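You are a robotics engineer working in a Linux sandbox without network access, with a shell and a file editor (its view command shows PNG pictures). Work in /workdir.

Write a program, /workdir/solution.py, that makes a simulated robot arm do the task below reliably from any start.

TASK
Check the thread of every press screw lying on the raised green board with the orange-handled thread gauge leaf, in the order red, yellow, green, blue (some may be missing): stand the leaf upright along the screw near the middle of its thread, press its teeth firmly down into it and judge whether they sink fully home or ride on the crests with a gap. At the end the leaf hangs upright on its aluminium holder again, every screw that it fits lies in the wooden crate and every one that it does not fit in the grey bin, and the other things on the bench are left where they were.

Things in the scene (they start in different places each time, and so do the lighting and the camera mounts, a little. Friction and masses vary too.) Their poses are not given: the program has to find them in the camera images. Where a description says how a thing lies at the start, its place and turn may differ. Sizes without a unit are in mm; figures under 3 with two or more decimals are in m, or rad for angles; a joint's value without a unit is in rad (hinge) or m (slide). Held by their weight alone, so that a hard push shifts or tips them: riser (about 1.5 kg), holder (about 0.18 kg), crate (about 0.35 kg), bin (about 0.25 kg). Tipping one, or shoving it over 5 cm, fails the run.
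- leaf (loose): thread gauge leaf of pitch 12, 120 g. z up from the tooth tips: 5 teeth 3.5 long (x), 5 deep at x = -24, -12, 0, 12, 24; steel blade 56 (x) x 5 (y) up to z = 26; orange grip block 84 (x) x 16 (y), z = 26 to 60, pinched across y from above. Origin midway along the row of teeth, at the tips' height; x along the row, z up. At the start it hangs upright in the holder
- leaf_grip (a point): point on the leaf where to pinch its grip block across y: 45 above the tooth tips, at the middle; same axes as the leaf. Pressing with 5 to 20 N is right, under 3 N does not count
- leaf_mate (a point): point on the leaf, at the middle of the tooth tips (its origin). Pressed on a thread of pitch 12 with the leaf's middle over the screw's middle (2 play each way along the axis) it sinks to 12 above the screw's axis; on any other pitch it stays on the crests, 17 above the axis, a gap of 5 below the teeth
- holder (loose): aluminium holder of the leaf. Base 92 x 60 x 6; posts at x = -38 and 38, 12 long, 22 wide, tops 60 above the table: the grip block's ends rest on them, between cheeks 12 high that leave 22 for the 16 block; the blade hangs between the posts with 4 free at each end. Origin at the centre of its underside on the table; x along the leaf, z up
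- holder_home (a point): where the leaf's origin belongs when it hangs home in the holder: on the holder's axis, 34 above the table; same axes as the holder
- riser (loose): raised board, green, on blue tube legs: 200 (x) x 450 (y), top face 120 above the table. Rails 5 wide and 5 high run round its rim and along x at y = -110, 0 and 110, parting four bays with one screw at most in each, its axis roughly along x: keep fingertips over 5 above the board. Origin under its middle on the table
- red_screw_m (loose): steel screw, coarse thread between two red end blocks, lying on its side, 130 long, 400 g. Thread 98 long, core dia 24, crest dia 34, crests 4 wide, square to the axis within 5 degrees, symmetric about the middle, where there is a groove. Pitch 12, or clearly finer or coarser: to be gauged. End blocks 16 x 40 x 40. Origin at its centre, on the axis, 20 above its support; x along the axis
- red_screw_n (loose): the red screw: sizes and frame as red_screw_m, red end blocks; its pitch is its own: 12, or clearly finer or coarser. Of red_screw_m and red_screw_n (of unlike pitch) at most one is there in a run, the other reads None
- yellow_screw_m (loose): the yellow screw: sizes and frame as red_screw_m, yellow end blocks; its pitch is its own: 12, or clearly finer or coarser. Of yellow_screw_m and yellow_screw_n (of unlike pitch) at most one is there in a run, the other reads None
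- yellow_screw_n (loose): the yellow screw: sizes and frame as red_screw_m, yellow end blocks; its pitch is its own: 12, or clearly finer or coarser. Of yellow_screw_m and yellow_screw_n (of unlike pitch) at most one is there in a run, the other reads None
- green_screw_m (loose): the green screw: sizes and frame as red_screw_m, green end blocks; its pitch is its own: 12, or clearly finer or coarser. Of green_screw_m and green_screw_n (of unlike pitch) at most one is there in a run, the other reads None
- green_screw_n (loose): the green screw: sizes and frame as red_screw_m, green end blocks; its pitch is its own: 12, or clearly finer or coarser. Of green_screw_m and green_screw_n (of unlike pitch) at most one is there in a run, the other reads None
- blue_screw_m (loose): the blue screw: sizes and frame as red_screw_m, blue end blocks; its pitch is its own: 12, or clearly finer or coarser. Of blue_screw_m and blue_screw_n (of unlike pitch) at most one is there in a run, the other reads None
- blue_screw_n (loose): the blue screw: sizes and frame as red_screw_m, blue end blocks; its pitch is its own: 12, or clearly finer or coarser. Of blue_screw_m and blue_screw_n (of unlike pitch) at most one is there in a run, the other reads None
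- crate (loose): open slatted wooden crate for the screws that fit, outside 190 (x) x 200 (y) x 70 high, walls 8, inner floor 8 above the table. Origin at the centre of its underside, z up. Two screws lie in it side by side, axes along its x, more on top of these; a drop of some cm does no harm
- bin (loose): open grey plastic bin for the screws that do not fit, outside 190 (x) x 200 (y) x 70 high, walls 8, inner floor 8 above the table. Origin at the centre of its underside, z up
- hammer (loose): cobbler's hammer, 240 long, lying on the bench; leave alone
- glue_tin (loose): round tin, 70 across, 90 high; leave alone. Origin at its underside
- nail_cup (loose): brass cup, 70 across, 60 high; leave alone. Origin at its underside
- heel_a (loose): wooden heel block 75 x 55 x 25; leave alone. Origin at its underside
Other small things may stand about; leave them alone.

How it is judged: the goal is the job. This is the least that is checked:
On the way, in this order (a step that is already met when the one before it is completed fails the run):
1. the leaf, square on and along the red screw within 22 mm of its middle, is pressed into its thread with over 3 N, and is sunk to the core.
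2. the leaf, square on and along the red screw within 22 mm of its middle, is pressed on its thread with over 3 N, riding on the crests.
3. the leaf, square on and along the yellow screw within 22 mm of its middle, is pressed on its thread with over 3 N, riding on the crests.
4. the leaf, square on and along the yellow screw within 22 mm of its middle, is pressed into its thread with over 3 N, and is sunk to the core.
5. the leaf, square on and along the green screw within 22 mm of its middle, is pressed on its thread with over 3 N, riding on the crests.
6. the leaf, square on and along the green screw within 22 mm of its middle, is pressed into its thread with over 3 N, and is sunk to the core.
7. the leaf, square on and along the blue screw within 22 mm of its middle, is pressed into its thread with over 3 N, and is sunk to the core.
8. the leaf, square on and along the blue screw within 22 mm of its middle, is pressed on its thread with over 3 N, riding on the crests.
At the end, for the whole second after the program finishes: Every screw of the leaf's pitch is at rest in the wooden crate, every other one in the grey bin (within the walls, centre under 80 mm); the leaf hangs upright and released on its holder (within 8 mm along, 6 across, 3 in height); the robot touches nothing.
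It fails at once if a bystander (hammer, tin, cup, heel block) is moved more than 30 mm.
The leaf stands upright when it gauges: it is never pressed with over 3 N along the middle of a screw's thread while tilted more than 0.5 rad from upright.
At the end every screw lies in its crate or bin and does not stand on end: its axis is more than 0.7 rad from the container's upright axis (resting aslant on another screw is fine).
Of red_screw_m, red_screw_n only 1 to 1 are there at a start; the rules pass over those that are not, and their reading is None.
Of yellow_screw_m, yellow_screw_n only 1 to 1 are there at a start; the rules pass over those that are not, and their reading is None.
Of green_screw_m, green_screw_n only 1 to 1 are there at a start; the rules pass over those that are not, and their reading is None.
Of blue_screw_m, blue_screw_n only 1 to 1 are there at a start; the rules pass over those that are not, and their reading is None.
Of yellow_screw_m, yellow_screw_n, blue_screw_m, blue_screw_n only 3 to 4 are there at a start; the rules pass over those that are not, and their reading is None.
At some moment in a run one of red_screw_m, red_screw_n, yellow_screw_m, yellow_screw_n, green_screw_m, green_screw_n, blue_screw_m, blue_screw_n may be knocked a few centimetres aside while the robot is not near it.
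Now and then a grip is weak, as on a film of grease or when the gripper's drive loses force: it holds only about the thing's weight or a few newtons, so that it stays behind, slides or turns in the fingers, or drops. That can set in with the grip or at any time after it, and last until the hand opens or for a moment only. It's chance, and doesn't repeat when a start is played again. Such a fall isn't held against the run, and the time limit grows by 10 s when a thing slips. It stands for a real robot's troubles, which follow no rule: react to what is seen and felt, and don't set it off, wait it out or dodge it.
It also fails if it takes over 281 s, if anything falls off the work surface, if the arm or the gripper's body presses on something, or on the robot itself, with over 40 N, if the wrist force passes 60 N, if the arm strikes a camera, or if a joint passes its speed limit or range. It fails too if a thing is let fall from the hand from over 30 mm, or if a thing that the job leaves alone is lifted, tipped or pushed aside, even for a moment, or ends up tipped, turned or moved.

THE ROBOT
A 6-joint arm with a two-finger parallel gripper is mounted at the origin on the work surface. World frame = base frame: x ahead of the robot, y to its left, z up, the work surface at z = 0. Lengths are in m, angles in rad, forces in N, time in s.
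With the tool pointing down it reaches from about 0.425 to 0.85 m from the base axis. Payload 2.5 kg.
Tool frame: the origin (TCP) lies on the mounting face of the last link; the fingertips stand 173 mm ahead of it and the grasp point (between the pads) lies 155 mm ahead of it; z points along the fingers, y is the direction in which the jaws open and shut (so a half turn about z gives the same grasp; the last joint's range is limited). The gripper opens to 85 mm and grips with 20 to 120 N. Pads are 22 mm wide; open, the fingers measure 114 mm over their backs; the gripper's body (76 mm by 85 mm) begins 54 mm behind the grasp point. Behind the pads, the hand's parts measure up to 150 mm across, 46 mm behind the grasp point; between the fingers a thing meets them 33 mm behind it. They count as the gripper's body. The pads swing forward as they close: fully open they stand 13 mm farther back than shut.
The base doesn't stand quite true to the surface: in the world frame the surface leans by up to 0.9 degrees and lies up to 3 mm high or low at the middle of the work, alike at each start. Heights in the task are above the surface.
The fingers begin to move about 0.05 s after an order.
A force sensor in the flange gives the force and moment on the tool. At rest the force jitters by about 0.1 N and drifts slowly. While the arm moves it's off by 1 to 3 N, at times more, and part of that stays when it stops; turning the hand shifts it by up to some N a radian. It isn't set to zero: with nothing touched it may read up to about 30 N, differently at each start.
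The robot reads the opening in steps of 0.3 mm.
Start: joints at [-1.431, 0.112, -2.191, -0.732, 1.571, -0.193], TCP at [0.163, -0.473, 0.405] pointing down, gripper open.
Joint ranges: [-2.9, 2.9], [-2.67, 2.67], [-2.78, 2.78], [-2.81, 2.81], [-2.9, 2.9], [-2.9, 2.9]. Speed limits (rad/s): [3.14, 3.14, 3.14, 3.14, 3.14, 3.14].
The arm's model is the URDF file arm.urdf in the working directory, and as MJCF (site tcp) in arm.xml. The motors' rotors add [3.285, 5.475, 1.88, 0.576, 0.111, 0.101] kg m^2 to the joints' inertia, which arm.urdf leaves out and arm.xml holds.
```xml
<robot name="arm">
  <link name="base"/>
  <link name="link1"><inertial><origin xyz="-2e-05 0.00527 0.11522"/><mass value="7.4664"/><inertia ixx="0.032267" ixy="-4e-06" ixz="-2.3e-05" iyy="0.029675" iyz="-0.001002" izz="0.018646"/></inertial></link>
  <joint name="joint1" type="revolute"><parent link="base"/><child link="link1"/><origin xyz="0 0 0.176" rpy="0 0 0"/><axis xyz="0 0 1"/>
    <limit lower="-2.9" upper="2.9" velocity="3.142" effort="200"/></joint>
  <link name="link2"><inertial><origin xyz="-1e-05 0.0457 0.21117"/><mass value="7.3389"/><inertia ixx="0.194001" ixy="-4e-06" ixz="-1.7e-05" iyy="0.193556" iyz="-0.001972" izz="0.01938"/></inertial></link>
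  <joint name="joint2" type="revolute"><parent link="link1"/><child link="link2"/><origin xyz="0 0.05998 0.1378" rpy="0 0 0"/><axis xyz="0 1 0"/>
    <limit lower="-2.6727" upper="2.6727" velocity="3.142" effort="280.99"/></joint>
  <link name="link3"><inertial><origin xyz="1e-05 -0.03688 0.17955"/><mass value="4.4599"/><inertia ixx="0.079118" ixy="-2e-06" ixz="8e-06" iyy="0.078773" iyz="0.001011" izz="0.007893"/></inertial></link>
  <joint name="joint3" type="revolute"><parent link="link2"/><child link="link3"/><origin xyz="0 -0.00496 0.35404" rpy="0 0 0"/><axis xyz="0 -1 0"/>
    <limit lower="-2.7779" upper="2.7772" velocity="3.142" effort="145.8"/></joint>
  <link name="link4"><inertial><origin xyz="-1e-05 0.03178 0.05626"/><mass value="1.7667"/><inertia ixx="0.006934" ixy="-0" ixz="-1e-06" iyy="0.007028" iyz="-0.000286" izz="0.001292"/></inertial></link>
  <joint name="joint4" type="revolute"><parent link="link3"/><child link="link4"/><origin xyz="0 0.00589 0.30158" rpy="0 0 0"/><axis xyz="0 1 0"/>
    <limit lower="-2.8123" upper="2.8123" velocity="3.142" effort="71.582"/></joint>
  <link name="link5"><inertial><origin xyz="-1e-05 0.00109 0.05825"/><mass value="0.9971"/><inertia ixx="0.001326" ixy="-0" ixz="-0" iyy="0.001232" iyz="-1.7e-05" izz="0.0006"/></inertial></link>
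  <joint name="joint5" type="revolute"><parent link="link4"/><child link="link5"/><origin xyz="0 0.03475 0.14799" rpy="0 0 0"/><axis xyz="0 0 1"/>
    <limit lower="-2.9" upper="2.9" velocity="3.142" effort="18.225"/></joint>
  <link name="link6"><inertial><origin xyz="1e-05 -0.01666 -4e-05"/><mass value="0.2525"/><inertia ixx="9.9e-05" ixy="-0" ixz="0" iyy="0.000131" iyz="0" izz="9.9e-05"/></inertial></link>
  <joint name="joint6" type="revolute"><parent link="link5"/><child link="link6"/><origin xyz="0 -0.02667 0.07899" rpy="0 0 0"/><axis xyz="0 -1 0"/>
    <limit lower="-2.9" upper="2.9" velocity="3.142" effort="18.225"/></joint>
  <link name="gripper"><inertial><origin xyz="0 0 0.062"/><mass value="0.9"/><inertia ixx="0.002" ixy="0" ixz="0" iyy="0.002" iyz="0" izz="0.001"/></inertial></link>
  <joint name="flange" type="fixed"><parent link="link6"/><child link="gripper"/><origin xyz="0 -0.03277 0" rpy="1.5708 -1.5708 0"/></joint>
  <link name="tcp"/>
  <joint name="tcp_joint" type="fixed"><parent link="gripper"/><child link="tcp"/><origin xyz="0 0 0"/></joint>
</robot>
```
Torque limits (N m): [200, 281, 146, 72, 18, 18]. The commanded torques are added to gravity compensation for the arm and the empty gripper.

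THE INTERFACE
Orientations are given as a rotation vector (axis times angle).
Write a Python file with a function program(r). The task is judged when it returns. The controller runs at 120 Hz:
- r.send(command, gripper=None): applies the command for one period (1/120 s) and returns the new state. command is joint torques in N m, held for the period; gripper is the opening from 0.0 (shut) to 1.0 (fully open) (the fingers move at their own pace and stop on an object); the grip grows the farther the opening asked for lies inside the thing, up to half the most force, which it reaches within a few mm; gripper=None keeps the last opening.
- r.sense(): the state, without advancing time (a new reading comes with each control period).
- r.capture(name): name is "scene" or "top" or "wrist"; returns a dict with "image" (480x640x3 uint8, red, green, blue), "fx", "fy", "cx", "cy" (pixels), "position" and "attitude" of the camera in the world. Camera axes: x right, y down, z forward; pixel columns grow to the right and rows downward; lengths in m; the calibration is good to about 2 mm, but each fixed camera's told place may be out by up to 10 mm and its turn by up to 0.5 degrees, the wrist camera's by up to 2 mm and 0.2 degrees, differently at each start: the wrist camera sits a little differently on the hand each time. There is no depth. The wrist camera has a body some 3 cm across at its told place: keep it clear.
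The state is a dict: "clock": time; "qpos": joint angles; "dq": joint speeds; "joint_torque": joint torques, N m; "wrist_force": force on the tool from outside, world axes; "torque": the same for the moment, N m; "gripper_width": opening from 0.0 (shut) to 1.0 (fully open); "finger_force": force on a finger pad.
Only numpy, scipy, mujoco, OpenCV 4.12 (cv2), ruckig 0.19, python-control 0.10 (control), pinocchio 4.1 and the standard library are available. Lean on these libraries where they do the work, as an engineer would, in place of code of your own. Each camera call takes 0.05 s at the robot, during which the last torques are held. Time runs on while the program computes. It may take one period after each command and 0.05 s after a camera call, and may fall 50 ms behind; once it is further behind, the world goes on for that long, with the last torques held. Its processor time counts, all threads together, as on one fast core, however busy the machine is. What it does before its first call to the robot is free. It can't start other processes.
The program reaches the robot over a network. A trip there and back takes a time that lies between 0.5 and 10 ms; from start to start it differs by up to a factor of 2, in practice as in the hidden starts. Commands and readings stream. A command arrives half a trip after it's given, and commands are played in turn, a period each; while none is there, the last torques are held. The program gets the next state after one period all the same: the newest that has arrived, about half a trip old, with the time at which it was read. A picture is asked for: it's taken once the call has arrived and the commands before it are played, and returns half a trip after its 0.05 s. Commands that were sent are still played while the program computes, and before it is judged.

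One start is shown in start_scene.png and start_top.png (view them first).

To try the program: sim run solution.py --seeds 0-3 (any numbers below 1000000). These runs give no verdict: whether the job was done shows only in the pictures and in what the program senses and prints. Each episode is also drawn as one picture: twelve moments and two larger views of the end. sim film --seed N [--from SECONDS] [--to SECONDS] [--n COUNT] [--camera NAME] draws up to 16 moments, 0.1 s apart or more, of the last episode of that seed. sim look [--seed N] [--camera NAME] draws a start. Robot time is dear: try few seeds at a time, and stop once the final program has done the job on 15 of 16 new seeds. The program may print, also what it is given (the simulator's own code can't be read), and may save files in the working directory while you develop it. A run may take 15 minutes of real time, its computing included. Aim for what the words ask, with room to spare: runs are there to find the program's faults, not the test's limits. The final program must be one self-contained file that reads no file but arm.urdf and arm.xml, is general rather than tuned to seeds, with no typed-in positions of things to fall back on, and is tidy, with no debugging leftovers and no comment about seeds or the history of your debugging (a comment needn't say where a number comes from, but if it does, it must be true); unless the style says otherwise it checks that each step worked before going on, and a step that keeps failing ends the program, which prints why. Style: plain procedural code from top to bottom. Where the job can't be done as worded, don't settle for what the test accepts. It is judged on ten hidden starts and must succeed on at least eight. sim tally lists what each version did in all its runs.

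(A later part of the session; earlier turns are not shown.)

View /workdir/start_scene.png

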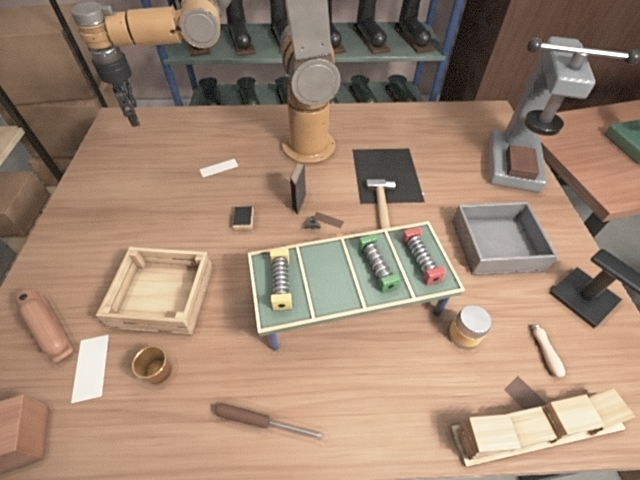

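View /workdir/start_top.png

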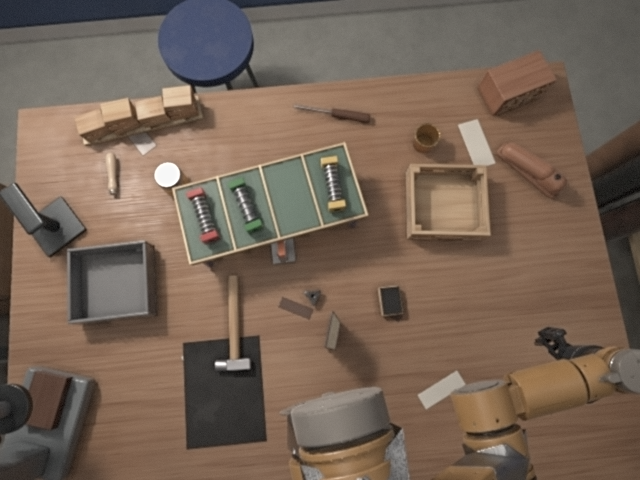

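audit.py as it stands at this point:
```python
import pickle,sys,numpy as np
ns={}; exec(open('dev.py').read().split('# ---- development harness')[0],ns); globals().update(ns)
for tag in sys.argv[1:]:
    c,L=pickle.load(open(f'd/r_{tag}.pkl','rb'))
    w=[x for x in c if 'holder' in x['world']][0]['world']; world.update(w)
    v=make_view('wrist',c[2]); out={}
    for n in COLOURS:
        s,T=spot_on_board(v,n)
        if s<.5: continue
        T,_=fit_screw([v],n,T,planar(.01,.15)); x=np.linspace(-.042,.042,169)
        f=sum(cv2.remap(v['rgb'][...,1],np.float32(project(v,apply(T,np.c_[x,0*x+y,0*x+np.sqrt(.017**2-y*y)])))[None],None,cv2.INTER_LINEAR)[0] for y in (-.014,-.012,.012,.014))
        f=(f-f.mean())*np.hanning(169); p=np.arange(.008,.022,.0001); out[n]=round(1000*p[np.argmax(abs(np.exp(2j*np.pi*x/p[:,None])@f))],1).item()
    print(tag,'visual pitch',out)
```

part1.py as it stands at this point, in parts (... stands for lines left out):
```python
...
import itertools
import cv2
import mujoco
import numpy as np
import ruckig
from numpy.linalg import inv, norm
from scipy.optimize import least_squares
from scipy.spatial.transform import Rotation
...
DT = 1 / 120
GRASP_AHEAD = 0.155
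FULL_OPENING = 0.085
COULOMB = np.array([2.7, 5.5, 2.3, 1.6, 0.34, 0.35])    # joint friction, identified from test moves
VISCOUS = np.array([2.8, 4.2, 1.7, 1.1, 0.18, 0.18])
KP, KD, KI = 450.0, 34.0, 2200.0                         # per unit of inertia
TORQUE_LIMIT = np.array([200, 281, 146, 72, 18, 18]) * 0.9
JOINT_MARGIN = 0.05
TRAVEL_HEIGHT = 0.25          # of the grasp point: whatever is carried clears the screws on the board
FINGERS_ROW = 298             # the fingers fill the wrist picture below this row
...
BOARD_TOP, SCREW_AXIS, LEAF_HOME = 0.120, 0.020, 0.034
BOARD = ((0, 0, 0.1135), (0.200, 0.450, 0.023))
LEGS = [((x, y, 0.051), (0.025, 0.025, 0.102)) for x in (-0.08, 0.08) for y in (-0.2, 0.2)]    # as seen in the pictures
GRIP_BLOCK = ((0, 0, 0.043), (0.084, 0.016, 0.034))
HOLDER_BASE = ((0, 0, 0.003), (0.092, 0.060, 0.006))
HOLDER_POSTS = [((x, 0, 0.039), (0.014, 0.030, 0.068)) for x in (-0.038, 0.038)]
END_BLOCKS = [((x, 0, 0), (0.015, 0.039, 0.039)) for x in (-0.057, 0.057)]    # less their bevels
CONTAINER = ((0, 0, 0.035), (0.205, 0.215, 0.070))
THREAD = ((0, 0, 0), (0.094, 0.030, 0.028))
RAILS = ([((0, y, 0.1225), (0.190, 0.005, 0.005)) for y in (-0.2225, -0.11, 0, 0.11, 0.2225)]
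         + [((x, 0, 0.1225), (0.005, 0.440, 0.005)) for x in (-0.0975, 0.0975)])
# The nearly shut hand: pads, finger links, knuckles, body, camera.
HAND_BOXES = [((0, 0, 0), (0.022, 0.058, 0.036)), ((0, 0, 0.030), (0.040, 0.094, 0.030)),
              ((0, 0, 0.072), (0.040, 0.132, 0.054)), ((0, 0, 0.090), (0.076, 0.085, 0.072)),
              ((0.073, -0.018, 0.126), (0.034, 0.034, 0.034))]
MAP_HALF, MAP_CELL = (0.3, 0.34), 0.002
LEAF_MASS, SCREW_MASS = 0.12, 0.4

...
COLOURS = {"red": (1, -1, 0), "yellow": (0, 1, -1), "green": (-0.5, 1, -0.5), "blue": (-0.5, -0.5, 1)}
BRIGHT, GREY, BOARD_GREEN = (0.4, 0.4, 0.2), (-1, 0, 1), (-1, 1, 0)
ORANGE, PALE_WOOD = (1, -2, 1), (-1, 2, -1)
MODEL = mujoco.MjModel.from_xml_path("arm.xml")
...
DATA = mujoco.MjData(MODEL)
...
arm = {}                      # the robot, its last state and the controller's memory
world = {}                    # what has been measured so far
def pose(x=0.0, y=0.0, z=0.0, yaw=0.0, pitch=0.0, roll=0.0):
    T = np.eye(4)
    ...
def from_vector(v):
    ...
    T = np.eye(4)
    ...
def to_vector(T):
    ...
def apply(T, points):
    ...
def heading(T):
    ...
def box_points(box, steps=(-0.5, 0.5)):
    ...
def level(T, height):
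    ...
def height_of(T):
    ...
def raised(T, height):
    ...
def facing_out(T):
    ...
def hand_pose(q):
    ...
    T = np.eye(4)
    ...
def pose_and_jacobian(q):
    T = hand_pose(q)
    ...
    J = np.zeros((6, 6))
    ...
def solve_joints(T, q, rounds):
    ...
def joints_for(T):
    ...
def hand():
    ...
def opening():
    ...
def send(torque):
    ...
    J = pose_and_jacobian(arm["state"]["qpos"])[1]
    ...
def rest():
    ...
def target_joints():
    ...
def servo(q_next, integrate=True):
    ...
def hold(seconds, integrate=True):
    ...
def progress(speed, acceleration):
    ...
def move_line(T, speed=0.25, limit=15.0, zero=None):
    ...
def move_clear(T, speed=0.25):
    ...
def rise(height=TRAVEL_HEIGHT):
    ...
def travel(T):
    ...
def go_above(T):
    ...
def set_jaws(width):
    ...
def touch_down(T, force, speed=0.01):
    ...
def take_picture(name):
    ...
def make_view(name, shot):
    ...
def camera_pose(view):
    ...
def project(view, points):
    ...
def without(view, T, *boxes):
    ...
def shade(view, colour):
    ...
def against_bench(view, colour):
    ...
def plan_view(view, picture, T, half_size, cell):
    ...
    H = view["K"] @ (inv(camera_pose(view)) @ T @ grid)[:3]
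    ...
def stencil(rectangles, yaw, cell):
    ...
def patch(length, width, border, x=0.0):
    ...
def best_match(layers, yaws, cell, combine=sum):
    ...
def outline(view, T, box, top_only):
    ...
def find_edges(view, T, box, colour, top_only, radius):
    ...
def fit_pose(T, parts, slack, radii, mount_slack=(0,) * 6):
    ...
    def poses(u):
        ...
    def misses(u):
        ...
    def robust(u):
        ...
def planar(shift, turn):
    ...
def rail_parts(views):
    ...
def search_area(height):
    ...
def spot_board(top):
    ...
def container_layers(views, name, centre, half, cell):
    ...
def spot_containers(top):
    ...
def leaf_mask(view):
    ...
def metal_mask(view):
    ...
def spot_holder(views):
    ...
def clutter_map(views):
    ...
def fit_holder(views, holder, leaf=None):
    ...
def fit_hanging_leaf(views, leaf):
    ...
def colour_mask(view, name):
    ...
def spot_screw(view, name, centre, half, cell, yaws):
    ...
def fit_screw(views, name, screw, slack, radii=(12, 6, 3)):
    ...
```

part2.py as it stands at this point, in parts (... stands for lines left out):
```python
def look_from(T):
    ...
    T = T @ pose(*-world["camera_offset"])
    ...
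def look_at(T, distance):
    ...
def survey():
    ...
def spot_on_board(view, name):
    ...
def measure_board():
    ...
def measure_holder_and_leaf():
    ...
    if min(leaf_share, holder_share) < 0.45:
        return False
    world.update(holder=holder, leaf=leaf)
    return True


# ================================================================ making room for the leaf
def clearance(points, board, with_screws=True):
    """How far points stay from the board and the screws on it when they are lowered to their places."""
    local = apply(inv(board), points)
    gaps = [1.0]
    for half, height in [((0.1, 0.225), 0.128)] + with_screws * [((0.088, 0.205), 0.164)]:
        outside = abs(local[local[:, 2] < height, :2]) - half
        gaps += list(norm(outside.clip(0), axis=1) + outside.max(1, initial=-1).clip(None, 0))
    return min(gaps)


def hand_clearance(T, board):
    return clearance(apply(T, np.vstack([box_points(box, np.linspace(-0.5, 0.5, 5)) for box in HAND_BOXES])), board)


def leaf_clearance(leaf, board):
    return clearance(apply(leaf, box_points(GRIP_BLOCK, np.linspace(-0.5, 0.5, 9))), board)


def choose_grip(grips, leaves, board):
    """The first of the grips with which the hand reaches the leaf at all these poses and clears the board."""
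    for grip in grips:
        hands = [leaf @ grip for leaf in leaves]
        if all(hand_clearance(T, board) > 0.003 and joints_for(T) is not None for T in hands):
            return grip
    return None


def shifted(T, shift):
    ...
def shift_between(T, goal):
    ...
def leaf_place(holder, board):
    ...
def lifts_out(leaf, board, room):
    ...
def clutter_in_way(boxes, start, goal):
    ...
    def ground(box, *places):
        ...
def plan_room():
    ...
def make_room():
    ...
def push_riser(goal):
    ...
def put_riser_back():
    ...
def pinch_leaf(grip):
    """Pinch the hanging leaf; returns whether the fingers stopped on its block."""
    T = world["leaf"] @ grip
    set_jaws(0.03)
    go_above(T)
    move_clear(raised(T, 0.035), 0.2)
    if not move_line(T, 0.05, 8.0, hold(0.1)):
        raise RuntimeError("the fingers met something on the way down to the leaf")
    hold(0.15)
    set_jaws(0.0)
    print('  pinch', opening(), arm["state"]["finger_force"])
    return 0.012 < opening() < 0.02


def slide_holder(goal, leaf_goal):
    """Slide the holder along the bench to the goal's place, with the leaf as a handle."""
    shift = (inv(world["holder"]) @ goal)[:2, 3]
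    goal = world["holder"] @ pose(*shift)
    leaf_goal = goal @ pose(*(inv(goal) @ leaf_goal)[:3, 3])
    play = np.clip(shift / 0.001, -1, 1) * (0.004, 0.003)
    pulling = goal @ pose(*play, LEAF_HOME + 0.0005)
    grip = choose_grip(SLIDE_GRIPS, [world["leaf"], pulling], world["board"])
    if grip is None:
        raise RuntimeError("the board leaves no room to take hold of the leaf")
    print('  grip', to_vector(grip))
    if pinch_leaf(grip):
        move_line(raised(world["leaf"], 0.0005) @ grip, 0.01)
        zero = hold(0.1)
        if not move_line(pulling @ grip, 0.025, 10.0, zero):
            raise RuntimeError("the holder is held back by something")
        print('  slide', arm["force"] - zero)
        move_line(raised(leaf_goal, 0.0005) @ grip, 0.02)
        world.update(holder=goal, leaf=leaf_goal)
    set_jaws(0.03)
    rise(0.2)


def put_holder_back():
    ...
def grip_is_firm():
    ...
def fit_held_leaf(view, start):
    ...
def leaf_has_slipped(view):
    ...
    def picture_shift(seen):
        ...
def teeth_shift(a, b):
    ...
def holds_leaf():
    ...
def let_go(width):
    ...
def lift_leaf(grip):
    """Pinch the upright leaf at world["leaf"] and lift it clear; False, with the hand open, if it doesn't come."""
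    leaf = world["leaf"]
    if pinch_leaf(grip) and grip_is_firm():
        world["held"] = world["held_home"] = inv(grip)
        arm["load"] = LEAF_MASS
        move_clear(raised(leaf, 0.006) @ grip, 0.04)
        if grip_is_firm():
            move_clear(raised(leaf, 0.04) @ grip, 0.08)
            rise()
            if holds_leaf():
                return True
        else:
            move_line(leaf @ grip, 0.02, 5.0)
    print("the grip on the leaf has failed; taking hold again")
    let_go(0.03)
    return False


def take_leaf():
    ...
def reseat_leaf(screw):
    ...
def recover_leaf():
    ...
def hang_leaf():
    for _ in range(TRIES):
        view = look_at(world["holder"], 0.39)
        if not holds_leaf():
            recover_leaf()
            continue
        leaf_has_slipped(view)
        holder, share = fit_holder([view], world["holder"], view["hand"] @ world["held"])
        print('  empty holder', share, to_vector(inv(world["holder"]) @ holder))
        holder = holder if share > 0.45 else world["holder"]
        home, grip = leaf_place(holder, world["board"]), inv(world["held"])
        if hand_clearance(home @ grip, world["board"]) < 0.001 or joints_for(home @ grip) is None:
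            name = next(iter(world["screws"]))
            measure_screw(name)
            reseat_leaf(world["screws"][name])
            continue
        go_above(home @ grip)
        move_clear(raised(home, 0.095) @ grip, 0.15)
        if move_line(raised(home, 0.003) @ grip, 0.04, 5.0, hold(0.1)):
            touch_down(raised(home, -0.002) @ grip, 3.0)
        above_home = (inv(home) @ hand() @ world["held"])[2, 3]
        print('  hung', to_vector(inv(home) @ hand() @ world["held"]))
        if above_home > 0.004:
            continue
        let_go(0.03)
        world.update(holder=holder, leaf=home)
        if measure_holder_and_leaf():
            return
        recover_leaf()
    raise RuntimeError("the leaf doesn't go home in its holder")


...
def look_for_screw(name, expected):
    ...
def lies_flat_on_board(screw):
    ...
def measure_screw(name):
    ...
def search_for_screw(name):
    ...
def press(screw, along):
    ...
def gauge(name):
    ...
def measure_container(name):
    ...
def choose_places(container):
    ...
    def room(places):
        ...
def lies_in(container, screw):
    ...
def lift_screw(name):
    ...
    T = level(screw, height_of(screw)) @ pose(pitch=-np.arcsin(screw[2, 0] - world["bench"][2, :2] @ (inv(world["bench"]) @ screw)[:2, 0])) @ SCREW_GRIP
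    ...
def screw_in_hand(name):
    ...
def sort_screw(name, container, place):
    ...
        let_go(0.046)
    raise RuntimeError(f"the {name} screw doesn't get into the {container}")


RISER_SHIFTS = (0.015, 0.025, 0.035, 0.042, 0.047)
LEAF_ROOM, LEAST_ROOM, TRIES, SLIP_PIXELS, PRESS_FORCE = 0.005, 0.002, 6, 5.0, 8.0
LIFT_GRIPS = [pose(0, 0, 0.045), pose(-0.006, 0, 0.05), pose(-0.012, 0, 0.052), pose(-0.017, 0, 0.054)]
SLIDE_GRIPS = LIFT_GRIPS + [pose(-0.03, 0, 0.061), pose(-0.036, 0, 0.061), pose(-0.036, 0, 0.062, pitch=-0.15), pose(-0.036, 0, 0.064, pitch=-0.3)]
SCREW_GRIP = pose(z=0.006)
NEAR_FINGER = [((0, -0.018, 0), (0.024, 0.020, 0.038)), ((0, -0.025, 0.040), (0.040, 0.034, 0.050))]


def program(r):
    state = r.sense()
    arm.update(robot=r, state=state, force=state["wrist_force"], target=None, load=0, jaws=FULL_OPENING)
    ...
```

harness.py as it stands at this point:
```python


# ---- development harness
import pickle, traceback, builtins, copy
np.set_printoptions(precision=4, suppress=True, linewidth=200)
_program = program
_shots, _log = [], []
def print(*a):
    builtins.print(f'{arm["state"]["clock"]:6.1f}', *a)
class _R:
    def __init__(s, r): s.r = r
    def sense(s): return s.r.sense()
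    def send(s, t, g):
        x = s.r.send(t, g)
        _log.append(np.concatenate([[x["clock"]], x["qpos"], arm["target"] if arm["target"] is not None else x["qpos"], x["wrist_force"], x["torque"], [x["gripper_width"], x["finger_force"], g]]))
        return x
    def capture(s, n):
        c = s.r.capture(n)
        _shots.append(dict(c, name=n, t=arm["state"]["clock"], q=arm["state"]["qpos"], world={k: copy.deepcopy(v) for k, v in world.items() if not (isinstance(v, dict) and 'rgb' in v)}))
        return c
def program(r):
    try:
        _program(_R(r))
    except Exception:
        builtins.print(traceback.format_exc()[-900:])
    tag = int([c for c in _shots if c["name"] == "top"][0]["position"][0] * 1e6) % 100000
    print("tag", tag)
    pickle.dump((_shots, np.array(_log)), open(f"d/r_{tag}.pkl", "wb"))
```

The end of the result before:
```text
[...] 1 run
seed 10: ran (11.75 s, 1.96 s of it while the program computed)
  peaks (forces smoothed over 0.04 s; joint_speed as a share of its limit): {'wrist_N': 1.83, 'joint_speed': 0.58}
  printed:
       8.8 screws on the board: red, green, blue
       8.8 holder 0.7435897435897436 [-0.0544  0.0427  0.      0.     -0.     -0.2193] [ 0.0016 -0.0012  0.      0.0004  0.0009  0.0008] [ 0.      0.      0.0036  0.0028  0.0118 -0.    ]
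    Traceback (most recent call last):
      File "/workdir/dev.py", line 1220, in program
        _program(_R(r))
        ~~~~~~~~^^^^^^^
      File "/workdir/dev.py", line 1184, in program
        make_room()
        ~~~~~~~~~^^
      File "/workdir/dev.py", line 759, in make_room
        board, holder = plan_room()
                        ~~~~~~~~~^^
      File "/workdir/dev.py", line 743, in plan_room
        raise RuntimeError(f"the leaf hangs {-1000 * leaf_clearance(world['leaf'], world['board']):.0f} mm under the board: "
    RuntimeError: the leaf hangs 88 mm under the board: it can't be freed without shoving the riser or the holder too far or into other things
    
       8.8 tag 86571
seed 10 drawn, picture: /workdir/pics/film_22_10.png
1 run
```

```bash
cd /workdir; python3 audit.py 49674 54199 2>&1 | tail -3; cat > t11.py <<'E'
import pickle,sys,numpy as np,types
P=types.ModuleType('P'); exec(open('dev.py').read().split('# ---- development harness')[0],P.__dict__); globals().update({k:v for k,v in P.__dict__.items() if k[0]!='_'})
np.set_printoptions(precision=4,suppress=True,linewidth=160)
def load(tag):
    c,L=pickle.load(open(f'd/r_{tag}.pkl','rb')); it=iter(c)
    def tp(n):
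        x=next(it); assert x['name']==n; return dict(make_view(n,x),hand=hand_pose(x['q']))
    P.take_picture=tp; P.travel=lambda T:None; world.clear(); world.update(held=None); survey()
if __name__=='__main__':
  for tag in sys.argv[1:]:
    load(tag)
    B=world['board']@pose(.047); H=shifted(world['holder'],shift_between(B,B@pose(-.047))); L1=leaf_place(H,B)
    print(H[:2,3],leaf_clearance(L1,B))
    for g in SLIDE_GRIPS: print('  ',to_vector(g)[[0,2,4]],[(round(hand_clearance(l@g,B),4),joints_for(l@g) is not None) for l in (world['leaf'],L1)])
    try: plan_room()
    except RuntimeError as e: print(e)
E
python3 t11.py 86571 84277 92511 61580 61528
```

View /workdir/pics/film_20_11.png

```text
49674 visual pitch {'red': 16.7, 'green': 12.4, 'blue': 11.9}
54199 visual pitch {'red': 16.1, 'yellow': 9.1, 'green': 11.9, 'blue': 12.3}
screws on the board: red, green, blue
holder 0.7435897435897436 [-0.0544  0.0427  0.      0.     -0.     -0.2193] [ 0.0016 -0.0012  0.      0.0004  0.0009  0.0008] [ 0.      0.      0.0036  0.0028  0.0118 -0.    ]
[ 0.4362 -0.01  ] 0.005644482891403041
   [0.    0.045 0.   ] [(np.float64(-0.033), True), (np.float64(0.014), True)]
   [-0.006  0.05   0.   ] [(np.float64(-0.0271), True), (np.float64(0.0199), True)]
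   [-0.012  0.052  0.   ] [(np.float64(-0.0212), True), (np.float64(0.0258), True)]
   [-0.017  0.054  0.   ] [(np.float64(-0.0164), True), (np.float64(0.0306), True)]
   [-0.03   0.061  0.   ] [(np.float64(-0.0037), True), (np.float64(0.0433), True)]
   [-0.036  0.061  0.   ] [(np.float64(0.0022), True), (np.float64(0.0492), True)]
   [-0.036  0.062 -0.15 ] [(np.float64(0.0092), True), (np.float64(0.0562), False)]
   [-0.036  0.064 -0.3  ] [(np.float64(0.012), True), (np.float64(0.059), False)]
the leaf hangs 88 mm under the board: it can't be freed without shoving the riser or the holder too far or into other things
screws on the board: red, yellow, green, blue
holder 0.92 [-0.0484  0.0601  0.     -0.     -0.      0.2058] [ 0.0013 -0.0005  0.0011 -0.0006  0.001  -0.0006] [ 0.     -0.      0.0032  0.0006  0.0109  0.    ]
[0.4781 0.1381] 0.002144978724839236
   [0.    0.045 0.   ] [(np.float64(-0.0384), True), (np.float64(0.011), True)]
   [-0.006  0.05   0.   ] [(np.float64(-0.0326), True), (np.float64(0.0169), True)]
   [-0.012  0.052  0.   ] [(np.float64(-0.0267), True), (np.float64(0.0228), True)]
   [-0.017  0.054  0.   ] [(np.float64(-0.0218), True), (np.float64(0.0277), True)]
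   [-0.03   0.061  0.   ] [(np.float64(-0.0091), True), (np.float64(0.0404), True)]
   [-0.036  0.061  0.   ] [(np.float64(-0.0032), True), (np.float64(0.0463), True)]
   [-0.036  0.062 -0.15 ] [(np.float64(0.0039), True), (np.float64(0.0534), True)]
   [-0.036  0.064 -0.3  ] [(np.float64(0.0067), True), (np.float64(0.0562), True)]
  option 0.047 0.047 0 0.0
screws on the board: red, yellow, green, blue
holder 0.8571428571428571 [-0.0497 -0.0673 -0.     -0.     -0.      0.5507] [ 0.0005 -0.0011 -0.0007  0.0011  0.0008  0.0003] [ 0.     -0.      0.0042  0.003   0.0129  0.    ]
[ 0.4253 -0.0616] 0.004811938668699861
   [0.    0.045 0.   ] [(np.float64(-0.0549), True), (np.float64(-0.0068), True)]
   [-0.006  0.05   0.   ] [(np.float64(-0.0408), True), (np.float64(0.0073), True)]
   [-0.012  0.052  0.   ] [(np.float64(-0.0357), True), (np.float64(0.0124), True)]
   [-0.017  0.054  0.   ] [(np.float64(-0.0314), True), (np.float64(0.0167), True)]
   [-0.03   0.061  0.   ] [(np.float64(-0.0204), True), (np.float64(0.0277), True)]
   [-0.036  0.061  0.   ] [(np.float64(-0.0152), True), (np.float64(0.0328), True)]
   [-0.036  0.062 -0.15 ] [(np.float64(-0.0122), True), (np.float64(0.0359), False)]
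   [-0.036  0.064 -0.3  ] [(np.float64(-0.0097), True), (np.float64(0.0384), False)]
the leaf hangs 90 mm under the board: it can't be freed without shoving the riser or the holder too far or into other things
screws on the board: red, yellow, green, blue
holder 0.6212121212121212 [-0.0586 -0.0248 -0.     -0.      0.      0.5955] [-0.0004  0.0012  0.0026 -0.001  -0.0001  0.0009] [ 0.     -0.      0.004   0.0017  0.0126  0.    ]
[ 0.427  -0.0494] 0.013318672687882643
   [0.    0.045 0.   ] [(np.float64(-0.048), True), (np.float64(-0.001), True)]
   [-0.006  0.05   0.   ] [(np.float64(-0.0328), True), (np.float64(0.0142), True)]
   [-0.012  0.052  0.   ] [(np.float64(-0.0278), True), (np.float64(0.0192), True)]
   [-0.017  0.054  0.   ] [(np.float64(-0.0236), True), (np.float64(0.0234), True)]
   [-0.03   0.061  0.   ] [(np.float64(-0.0129), True), (np.float64(0.0341), True)]
   [-0.036  0.061  0.   ] [(np.float64(-0.0079), True), (np.float64(0.0391), True)]
   [-0.036  0.062 -0.15 ] [(np.float64(-0.0055), True), (np.float64(0.0415), False)]
   [-0.036  0.064 -0.3  ] [(np.float64(-0.0031), True), (np.float64(0.0439), False)]
the leaf hangs 81 mm under the board: it can't be freed without shoving the riser or the holder too far or into other things
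screws on the board: red, yellow, green, blue
holder 0.8048780487804879 [-0.0773 -0.0752 -0.     -0.     -0.      0.2894] [ 0.0004 -0.001   0.0003 -0.0005  0.0012  0.0009] [ 0.     -0.      0.0035  0.0022  0.0119 -0.    ]
[ 0.3942 -0.0951] 0.028785175977287664
   [0.    0.045 0.   ] [(np.float64(-0.0137), True), (np.float64(0.0333), True)]
   [-0.006  0.05   0.   ] [(np.float64(-0.0065), True), (np.float64(0.0405), True)]
   [-0.012  0.052  0.   ] [(np.float64(-0.0007), True), (np.float64(0.0463), True)]
   [-0.017  0.054  0.   ] [(np.float64(0.0041), True), (np.float64(0.0511), True)]
   [-0.03   0.061  0.   ] [(np.float64(0.0165), True), (np.float64(0.0635), False)]
   [-0.036  0.061  0.   ] [(np.float64(0.0223), True), (np.float64(0.0693), False)]
   [-0.036  0.062 -0.15 ] [(np.float64(0.0286), True), (np.float64(0.0756), False)]
   [-0.036  0.064 -0.3  ] [(np.float64(0.0313), False), (np.float64(0.0783), False)]
  option 0.035 0.0354 0 0.0
```

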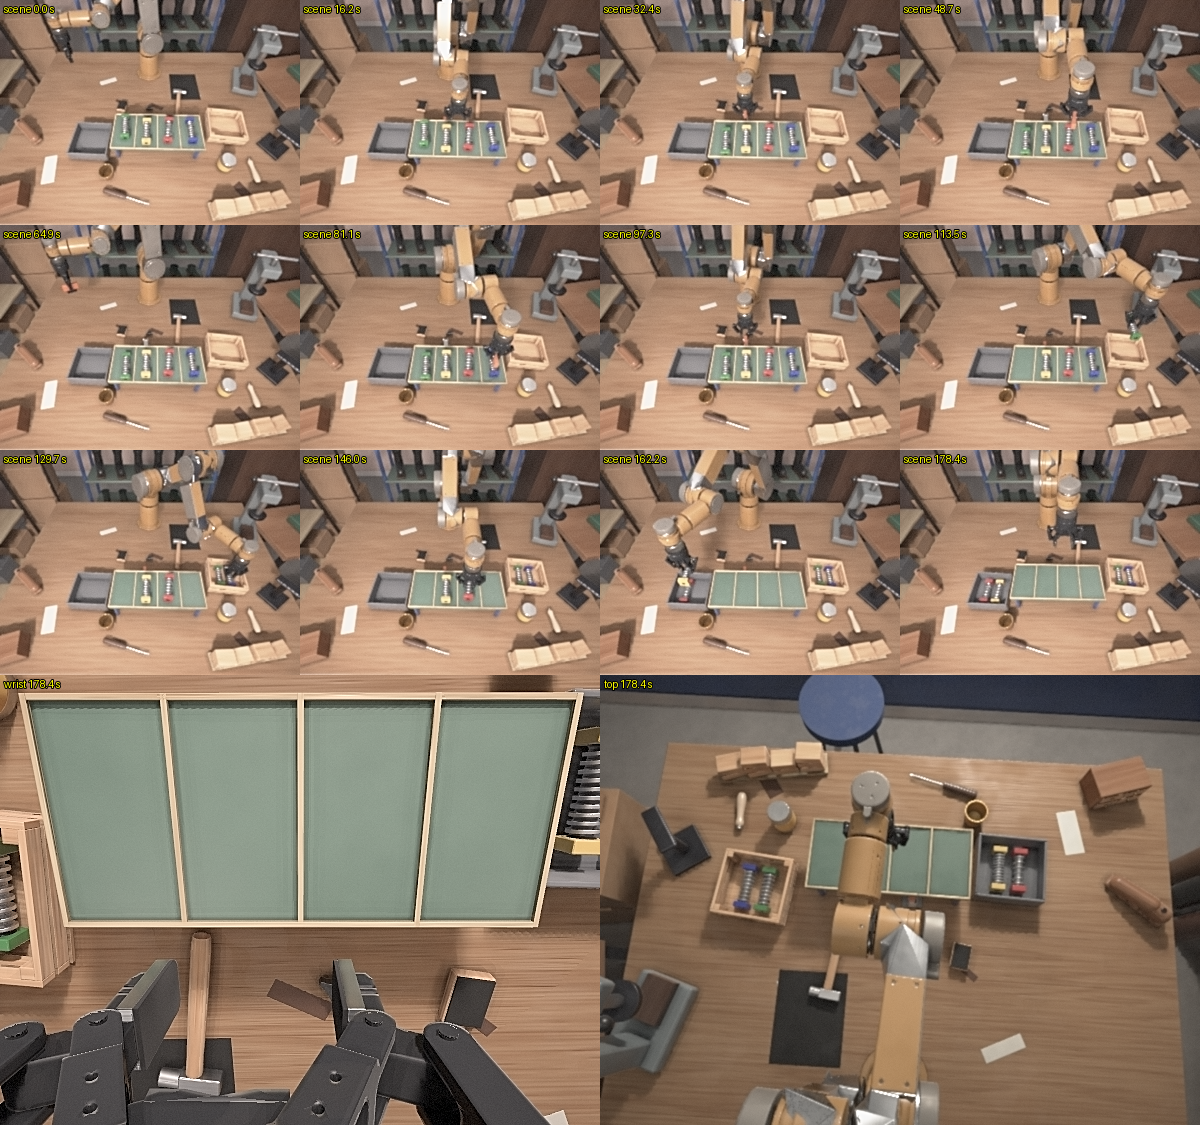

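```bash
cd /workdir; python3 - <<'E'
s=open('part1.py').read()
a=s.index('# The nearly shut hand'); b=s.index('MAP_HALF')
s=s[:a]+'''# The nearly shut hand: pads, inner links, outer links, knuckles, body, camera.
HAND_BOXES = [((0, 0, 0.001), (0.027, 0.054, 0.038)), ((0, 0, 0.038), (0.039, 0.058, 0.035)),
              ((0, 0, 0.035), (0.027, 0.088, 0.020)), ((0, 0, 0.072), (0.028, 0.132, 0.054)),
              ((0, 0, 0.090), (0.076, 0.085, 0.072)), ((0.073, -0.018, 0.126), (0.034, 0.034, 0.034))]
'''+s[b:]
open('part1.py','w').write(s)
s=open('part2.py').read()
a=s.index('def clearance'); b=s.index('def choose_grip')
s=s[:a]+'''def clearance(points, board, screws=()):
    """How far points stay from the board and these screws on it when they are lowered to their places."""
    obstacles = [(board, (0.1, 0.225), 0.126)]
    obstacles += [(board @ inv(world["board"]) @ screw, (0.068, 0.023), 0.023) for screw in screws]
    gaps = [1.0]
    for T, half_size, top in obstacles:
        local = apply(inv(T), points)
        outside = abs(local[local[:, 2] < top, :2]) - half_size
        gaps.append((norm(outside.clip(0), axis=1) + outside.max(1).clip(None, 0)).min(initial=1.0))
    return min(gaps)


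def hand_clearance(T, board):
    points = np.vstack([box_points(box, np.linspace(-0.5, 0.5, 6)) for box in HAND_BOXES])
    return clearance(apply(T, points), board, [screw for screw in world["screws"].values() if height_of(screw) > BOARD_TOP])


def leaf_clearance(leaf, board):
    return clearance(apply(leaf, box_points(GRIP_BLOCK, np.linspace(-0.5, 0.5, 7))), board)


'''+s[b:]
s=s.replace("[pose(-0.03, 0, 0.061), pose(-0.036, 0, 0.061), pose(-0.036, 0, 0.062, pitch=-0.15), pose(-0.036, 0, 0.064, pitch=-0.3)]","[pose(x, 0, z) for x, z in ((-0.024, 0.061), (-0.03, 0.061), (-0.036, 0.062), (-0.038, 0.067), (-0.04, 0.072))]")
s=s.replace("set_jaws(0.03)","set_jaws(LEAF_OPENING)").replace("let_go(0.03)","let_go(LEAF_OPENING)").replace("SCREW_GRIP = ","LEAF_OPENING = 0.024\nSCREW_GRIP = ")
s=s.replace("hand_clearance(T, board) > 0.003","hand_clearance(T, board) > 0.002")
open('part2.py','w').write(s)
s=open('harness.py').read()
s=s.replace('''    tag = int(''','''    R = _R(r); R.capture("top"); R.capture("scene")
    tag = int(''')
open('harness.py','w').write(s)
E
cat part1.py part2.py harness.py > dev.py; python3 t11.py 86571 84277 92511 61580 | grep -E "option|hangs"; for s in 10 52 6 44; do sim run dev.py --seeds $s > o$s.txt & done; wait; cat o10.txt o52.txt o6.txt o44.txt | grep -vE " (held|press|rooms|in hand|grip 0|screw|placed) |   grip 0"
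```

```text
  option 0.047 0.047 0 0.0
  option 0.047 0.047 0 0.0
  option 0.047 0.047 0 0.0
  option 0.047 0.0396 0 0.000396
  option 0.047 0.0421 0.3 0.000396
  option 0.047 0.0421 -0.3 0.000396
  option 0.047 0.047 0.6 0.000396
  option 0.047 0.047 -0.6 0.000384
  option 0.047 0.0421 0 0.000396
  option 0.047 0.0445 0.3 0.000396
  option 0.047 0.0445 -0.3 0.000396
  option 0.047 0.047 0.6 0.000396
  option 0.047 0.047 -0.6 0.000384
  option 0.047 0.0421 0 0.000396
  option 0.047 0.0445 0.3 0.000396
  option 0.047 0.0445 -0.3 0.000396
  option 0.047 0.047 0.6 0.000396
  option 0.047 0.047 -0.6 0.000384
the leaf hangs 81 mm under the board: it can't be freed without shoving the riser or the holder too far or into other things
seed 10: ran (136.42 s, 2.04 s of it while the program computed)
  peaks (forces smoothed over 0.04 s; joint_speed as a share of its limit): {'wrist_N': 11.96, 'joint_speed': 0.58}
  printed:
       8.8 screws on the board: red, green, blue
       8.8 holder 0.8461538461538461 [-0.0545  0.0426  0.     -0.     -0.     -0.2195] [ 0.0017 -0.0012  0.      0.0004  0.0009  0.0009] [ 0.      0.      0.0035  0.0027  0.0117 -0.    ]
       8.8   option 0.047 0.047 0 0.0
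       8.8 the board overhangs the leaf: easing the riser back 47 mm
      16.3   push True [-6.8778 -1.5573 -0.1317]
      18.9   board moved [ 0.0472  0.0004  0.     -0.     -0.      0.0009]
      20.3   holder/leaf 0.7954545454545454 0.9166666666666666 [-0.0019  0.0002  0.     -0.     -0.     -0.004 ] [ 0.0002  0.0003  0.034  -0.     -0.      0.0095]
      20.3   option 0.047 0.0445 0 0.0
      20.3 the board overhangs the leaf: drawing the holder out 45 mm
      20.3   grip [-0.03   0.     0.061  0.     0.     0.   ]
      24.2   pinch 0.01433056206088993 62.9483163356781
      26.9   slide [-0.7416  0.3495 -5.5566]
      29.6   holder/leaf 0.8041237113402062 0.7094017094017094 [ 0.0026  0.0001 -0.     -0.     -0.      0.0004] [-0.0008  0.0001  0.034  -0.     -0.     -0.003 ]
      33.6   pinch 0.01526516393442623 60.141767263412476
      34.6 the grip on the leaf has failed; taking hold again
      36.7   holder/leaf 0.7938144329896907 0.6324786324786325 [-0.0001 -0.      0.     -0.     -0.      0.0008] [-0.0012 -0.0001  0.034   0.     -0.      0.0046]
      40.7   pinch 0.01526516393442623 60.25594353675842
      52.2 red: the teeth go 4.9 mm below the crests: it fits
      55.8   search green [np.float32(0.80936456), np.float32(0.0)] [0.5862 0.127  0.137  0.005  0.011  0.3875]
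      70.8 green: the teeth go -0.1 mm below the crests: it does not fit
      80.3 blue: the teeth go 4.9 mm below the crests: it fits
      81.8   empty holder 0.8266666666666667 [-0.0002 -0.     -0.      0.      0.     -0.0009]
      86.9   hung [ 0.0007 -0.      0.0003  0.0003 -0.0022 -0.0005]
      89.0   holder/leaf 0.8762886597938144 0.811965811965812 [ 0.0004  0.0001  0.     -0.     -0.     -0.0009] [-0.0017 -0.0002  0.034   0.     -0.      0.0003]
      89.0   holder off [0.041  0.0086]
      89.0   grip [-0.03   0.     0.061  0.     0.     0.   ]
      92.8   pinch 0.01433056206088993 62.98681855201721
      95.4   slide [-0.9706  0.028  -3.6427]
      98.1   holder/leaf 0.9148936170212766 0.9333333333333333 [-0.0003 -0.0002  0.      0.     -0.     -0.0089] [ 0.0001  0.0007  0.034   0.     -0.      0.0089]
      98.1   holder off [0.0003 0.0002]
     100.4   container crate 1.8392177 [0.004 0.002 0.    0.    0.    0.   ]
     130.1   container bin 1.7062309 [ 0.002 -0.004  0.     0.     0.     0.   ]
    Traceback (most recent call last):
      File "/workdir/dev.py", line 1224, in program
        _program(_R(r))
        ~~~~~~~~^^^^^^^
      File "/workdir/dev.py", line 1198, in program
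        sort_screw(name, container, place)
        ~~~~~~~~~~^^^^^^^^^^^^^^^^^^^^^^^^
      File "/workdir/dev.py", line 1156, in sort_screw
        if not lift_screw(name):
               ~~~~~~~~~~^^^^^^
      File "/workdir/dev.py", line 1131, in lift_screw
        move_clear(raised(T, 0.012), 0.05)
        ~~~~~~~~~~^^^^^^^^^^^^^^^^^^^^^^^^
      File "/workdir/dev.py", line 234, in move_clear
        raise RuntimeError(f"the hand met something unexpected at {hand()[:3, 3].round(3)}")
    RuntimeError: the hand met something unexpected at [0.589 0.129 0.145]
    
     135.0 tag 86571
seed 10 drawn, picture: /workdir/pics/film_26_10.png
1 run
seed 52: ran (175.21 s, 2.05 s of it while the program computed)
  peaks (forces smoothed over 0.04 s; joint_speed as a share of its limit): {'wrist_N': 13.08, 'joint_speed': 0.58}
  printed:
       9.1 screws on the board: red, yellow, green, blue
       9.1 holder 0.896551724137931 [-0.0497 -0.0674  0.      0.     -0.      0.5519] [ 0.0005 -0.0011 -0.0007  0.001   0.0008  0.0004] [ 0.     -0.      0.0043  0.0031  0.013   0.    ]
       9.1   option 0.047 0.047 0 0.0
       9.1 the board overhangs the leaf: easing the riser back 47 mm
      16.6   push True [-5.4208  4.2782  1.1029]
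      19.1   board moved [ 0.0471 -0.0005  0.      0.      0.     -0.0001]
      20.7   holder/leaf 0.8378378378378378 0.9038461538461539 [-0.0024  0.      0.      0.      0.     -0.0028] [ 0.0002 -0.0003  0.034  -0.      0.     -0.0053]
      20.7   option 0.047 0.047 0 0.0
      20.7 the board overhangs the leaf: drawing the holder out 47 mm
      20.7   grip [-0.04   0.     0.072  0.     0.     0.   ]
      24.5   pinch 0.013084426229508199 58.6087042093277
      27.3   slide [ 1.0432 -0.1497 -4.7049]
      30.0   holder/leaf 0.6666666666666666 0.8034188034188035 [-0.     -0.0002  0.     -0.      0.     -0.003 ] [-0.0006  0.0003  0.034   0.     -0.      0.0025]
      33.9   pinch 0.014953629976580798 60.69508194923401
      39.6   search red [np.float32(1.0241925), np.float32(0.0)] [ 0.6512 -0.0332  0.1357 -0.0012  0.0135 -0.6494]
      50.2 red: the teeth go 4.9 mm below the crests: it fits
      62.8 yellow: the teeth go 0.1 mm below the crests: it does not fit
      72.4 green: the teeth go 4.9 mm below the crests: it fits
      85.3 blue: the teeth go 0.0 mm below the crests: it does not fit
      86.7   slipped? [  1.6771   0.      -0.7328  -0.     -52.4419  -0.    ] 1.1
      86.7   empty holder 0.8769230769230769 [-0.0001 -0.0003  0.     -0.      0.      0.0057]
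      91.9   hung [ 0.0004 -0.0001  0.0002 -0.0004 -0.0018  0.0007]
      94.0   holder/leaf 0.71875 0.8461538461538461 [-0.      0.0002  0.      0.      0.     -0.0024] [ 0.0004 -0.0003  0.034   0.      0.      0.0067]
      94.0   holder off [ 0.0395 -0.0254]
      94.0   grip [-0.04   0.     0.072  0.     0.     0.   ]
      97.7   pinch 0.013084426229508199 58.625999093055725
     100.4   slide [-0.8905  0.4775 -1.7381]
     103.0   holder/leaf 0.8648648648648649 0.9423076923076923 [-0.0001  0.0003  0.      0.      0.     -0.001 ] [ 0.0003 -0.0004  0.034   0.      0.     -0.0067]
     103.0   holder off [ 0.0001 -0.0003]
     105.5   container crate 1.1755365 [-0.002  0.002  0.     0.     0.     0.   ]
     136.8   container bin 1.7515781 [ 0.002 -0.002  0.     0.     0.     0.   ]
     170.8   push True [ 2.1511 -1.5705 -1.8115]
     173.4   board moved [ 0.0003  0.0002  0.      0.      0.     -0.0001]
     173.8 tag 92511
seed 52 drawn, picture: /workdir/pics/film_24_52.png
1 run
seed 6: ran (136.59 s, 1.33 s of it while the program computed)
  peaks (forces smoothed over 0.04 s; joint_speed as a share of its limit): {'wrist_N': 8.24, 'joint_speed': 0.58}
  printed:
       8.6 screws on the board: red, yellow, green, blue
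       8.6 holder 0.0 [-0.057  0.288  0.     0.     0.     0.05 ] [-0.0001 -0.0009  0.0023  0.0004  0.0003  0.0008] [ 0.      0.      0.0039  0.0034  0.0121 -0.    ]
      11.0   holder/leaf 0.7857142857142857 0.8728813559322034 [ 0.0033  0.0002  0.     -0.      0.      0.0296] [ 0.0003  0.0002  0.034  -0.     -0.     -0.0001]
      11.6   holder/leaf 0.6494845360824743 0.8974358974358975 [-0.      0.0001  0.     -0.     -0.      0.001 ] [ 0.0003  0.0001  0.034  -0.      0.     -0.0015]
      15.9   pinch 0.014953629976580798 60.8408260345459
      27.2 red: the teeth go 4.9 mm below the crests: it fits
      40.3 yellow: the teeth go 0.0 mm below the crests: it does not fit
      53.1 green: the teeth go -0.1 mm below the crests: it does not fit
      66.0 blue: the teeth go -0.0 mm below the crests: it does not fit
      67.8   empty holder 0.5753424657534246 [ 0.0005 -0.0003 -0.     -0.      0.      0.0053]
      72.7   hung [ 0.0004  0.0002  0.0005  0.0007 -0.0015 -0.0007]
      74.7   holder/leaf 0.71875 0.9152542372881356 [-0.0004  0.0001 -0.     -0.     -0.     -0.0065] [0.0005 0.     0.034  0.     0.     0.0063]
      74.7   holder off [-0.0002  0.0001]
      76.7   container crate 1.7618252 [0.004 0.    0.    0.    0.    0.   ]
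      93.7   container bin 1.7437484 [0.   0.   0.   0.   0.   0.02]
     135.2 tag 85195
seed 6 drawn, picture: /workdir/pics/film_23_6.png
1 run
seed 44: ran (154.36 s, 1.36 s of it while the program computed)
  peaks (forces smoothed over 0.04 s; joint_speed as a share of its limit): {'wrist_N': 7.8, 'joint_speed': 0.58}
  printed:
       9.2 screws on the board: red, yellow, green, blue
       9.2 holder 0.7956989247311828 [-0.1218  0.0943  0.     -0.      0.      0.1006] [ 0.0015 -0.0011  0.0022  0.0013 -0.0001  0.0002] [ 0.      0.      0.0043  0.0012  0.0131 -0.    ]
      11.3   holder/leaf 0.8591549295774648 0.8333333333333334 [ 0.0001  0.     -0.     -0.      0.      0.0025] [-0.0001 -0.0001  0.034  -0.     -0.     -0.0008]
      11.3   option 0.0 0.0265 0 0.0
      11.3 the board overhangs the leaf: drawing the holder out 27 mm
      11.3   grip [-0.006  0.     0.05   0.     0.     0.   ]
      15.6   pinch 0.014953629976580798 60.63953161239624
      17.5   slide [ 0.9969  0.7717 -4.9761]
      20.4   holder/leaf 0.9166666666666666 0.9230769230769231 [ 0.0004  0.0006  0.     -0.     -0.      0.0027] [-0.0005 -0.0004  0.034   0.     -0.     -0.0019]
      24.4   pinch 0.01526516393442623 60.161815881729126
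      39.7 red: the teeth go -0.1 mm below the crests: it does not fit
      52.8 yellow: the teeth go 0.0 mm below the crests: it does not fit
      65.9 green: the teeth go -0.1 mm below the crests: it does not fit
      76.4 blue: the teeth go 4.9 mm below the crests: it fits
      77.8   empty holder 0.935064935064935 [-0.0002 -0.      0.      0.     -0.      0.0011]
      82.9   hung [ 0.0004  0.0002  0.0003  0.0008 -0.0013  0.0008]
      85.0   holder/leaf 0.8541666666666666 0.8974358974358975 [ 0.0001 -0.      0.      0.     -0.     -0.0023] [ 0.0003  0.0002  0.034   0.     -0.      0.0067]
      85.0   holder off [0.0263 0.0005]
      85.0   grip [-0.012  0.     0.052  0.     0.     0.   ]
      88.9   pinch 0.014953629976580798 60.77075242996216
      90.8   slide [-1.9348  0.8532 -0.4507]
      93.7   holder/leaf 0.9014084507042254 0.9058823529411765 [-0.0003 -0.0025  0.      0.     -0.     -0.0042] [-0.0001  0.0025  0.034  -0.     -0.      0.0039]
      93.7   holder off [-0.0001  0.0026]
      96.0   container crate 1.9585629 [0.    0.004 0.    0.    0.    0.   ]
     112.2   container bin 1.6954143 [0.004 0.    0.    0.    0.    0.   ]
     152.9 tag 79246
seed 44 drawn, picture: /workdir/pics/film_25_44.png
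1 run
```

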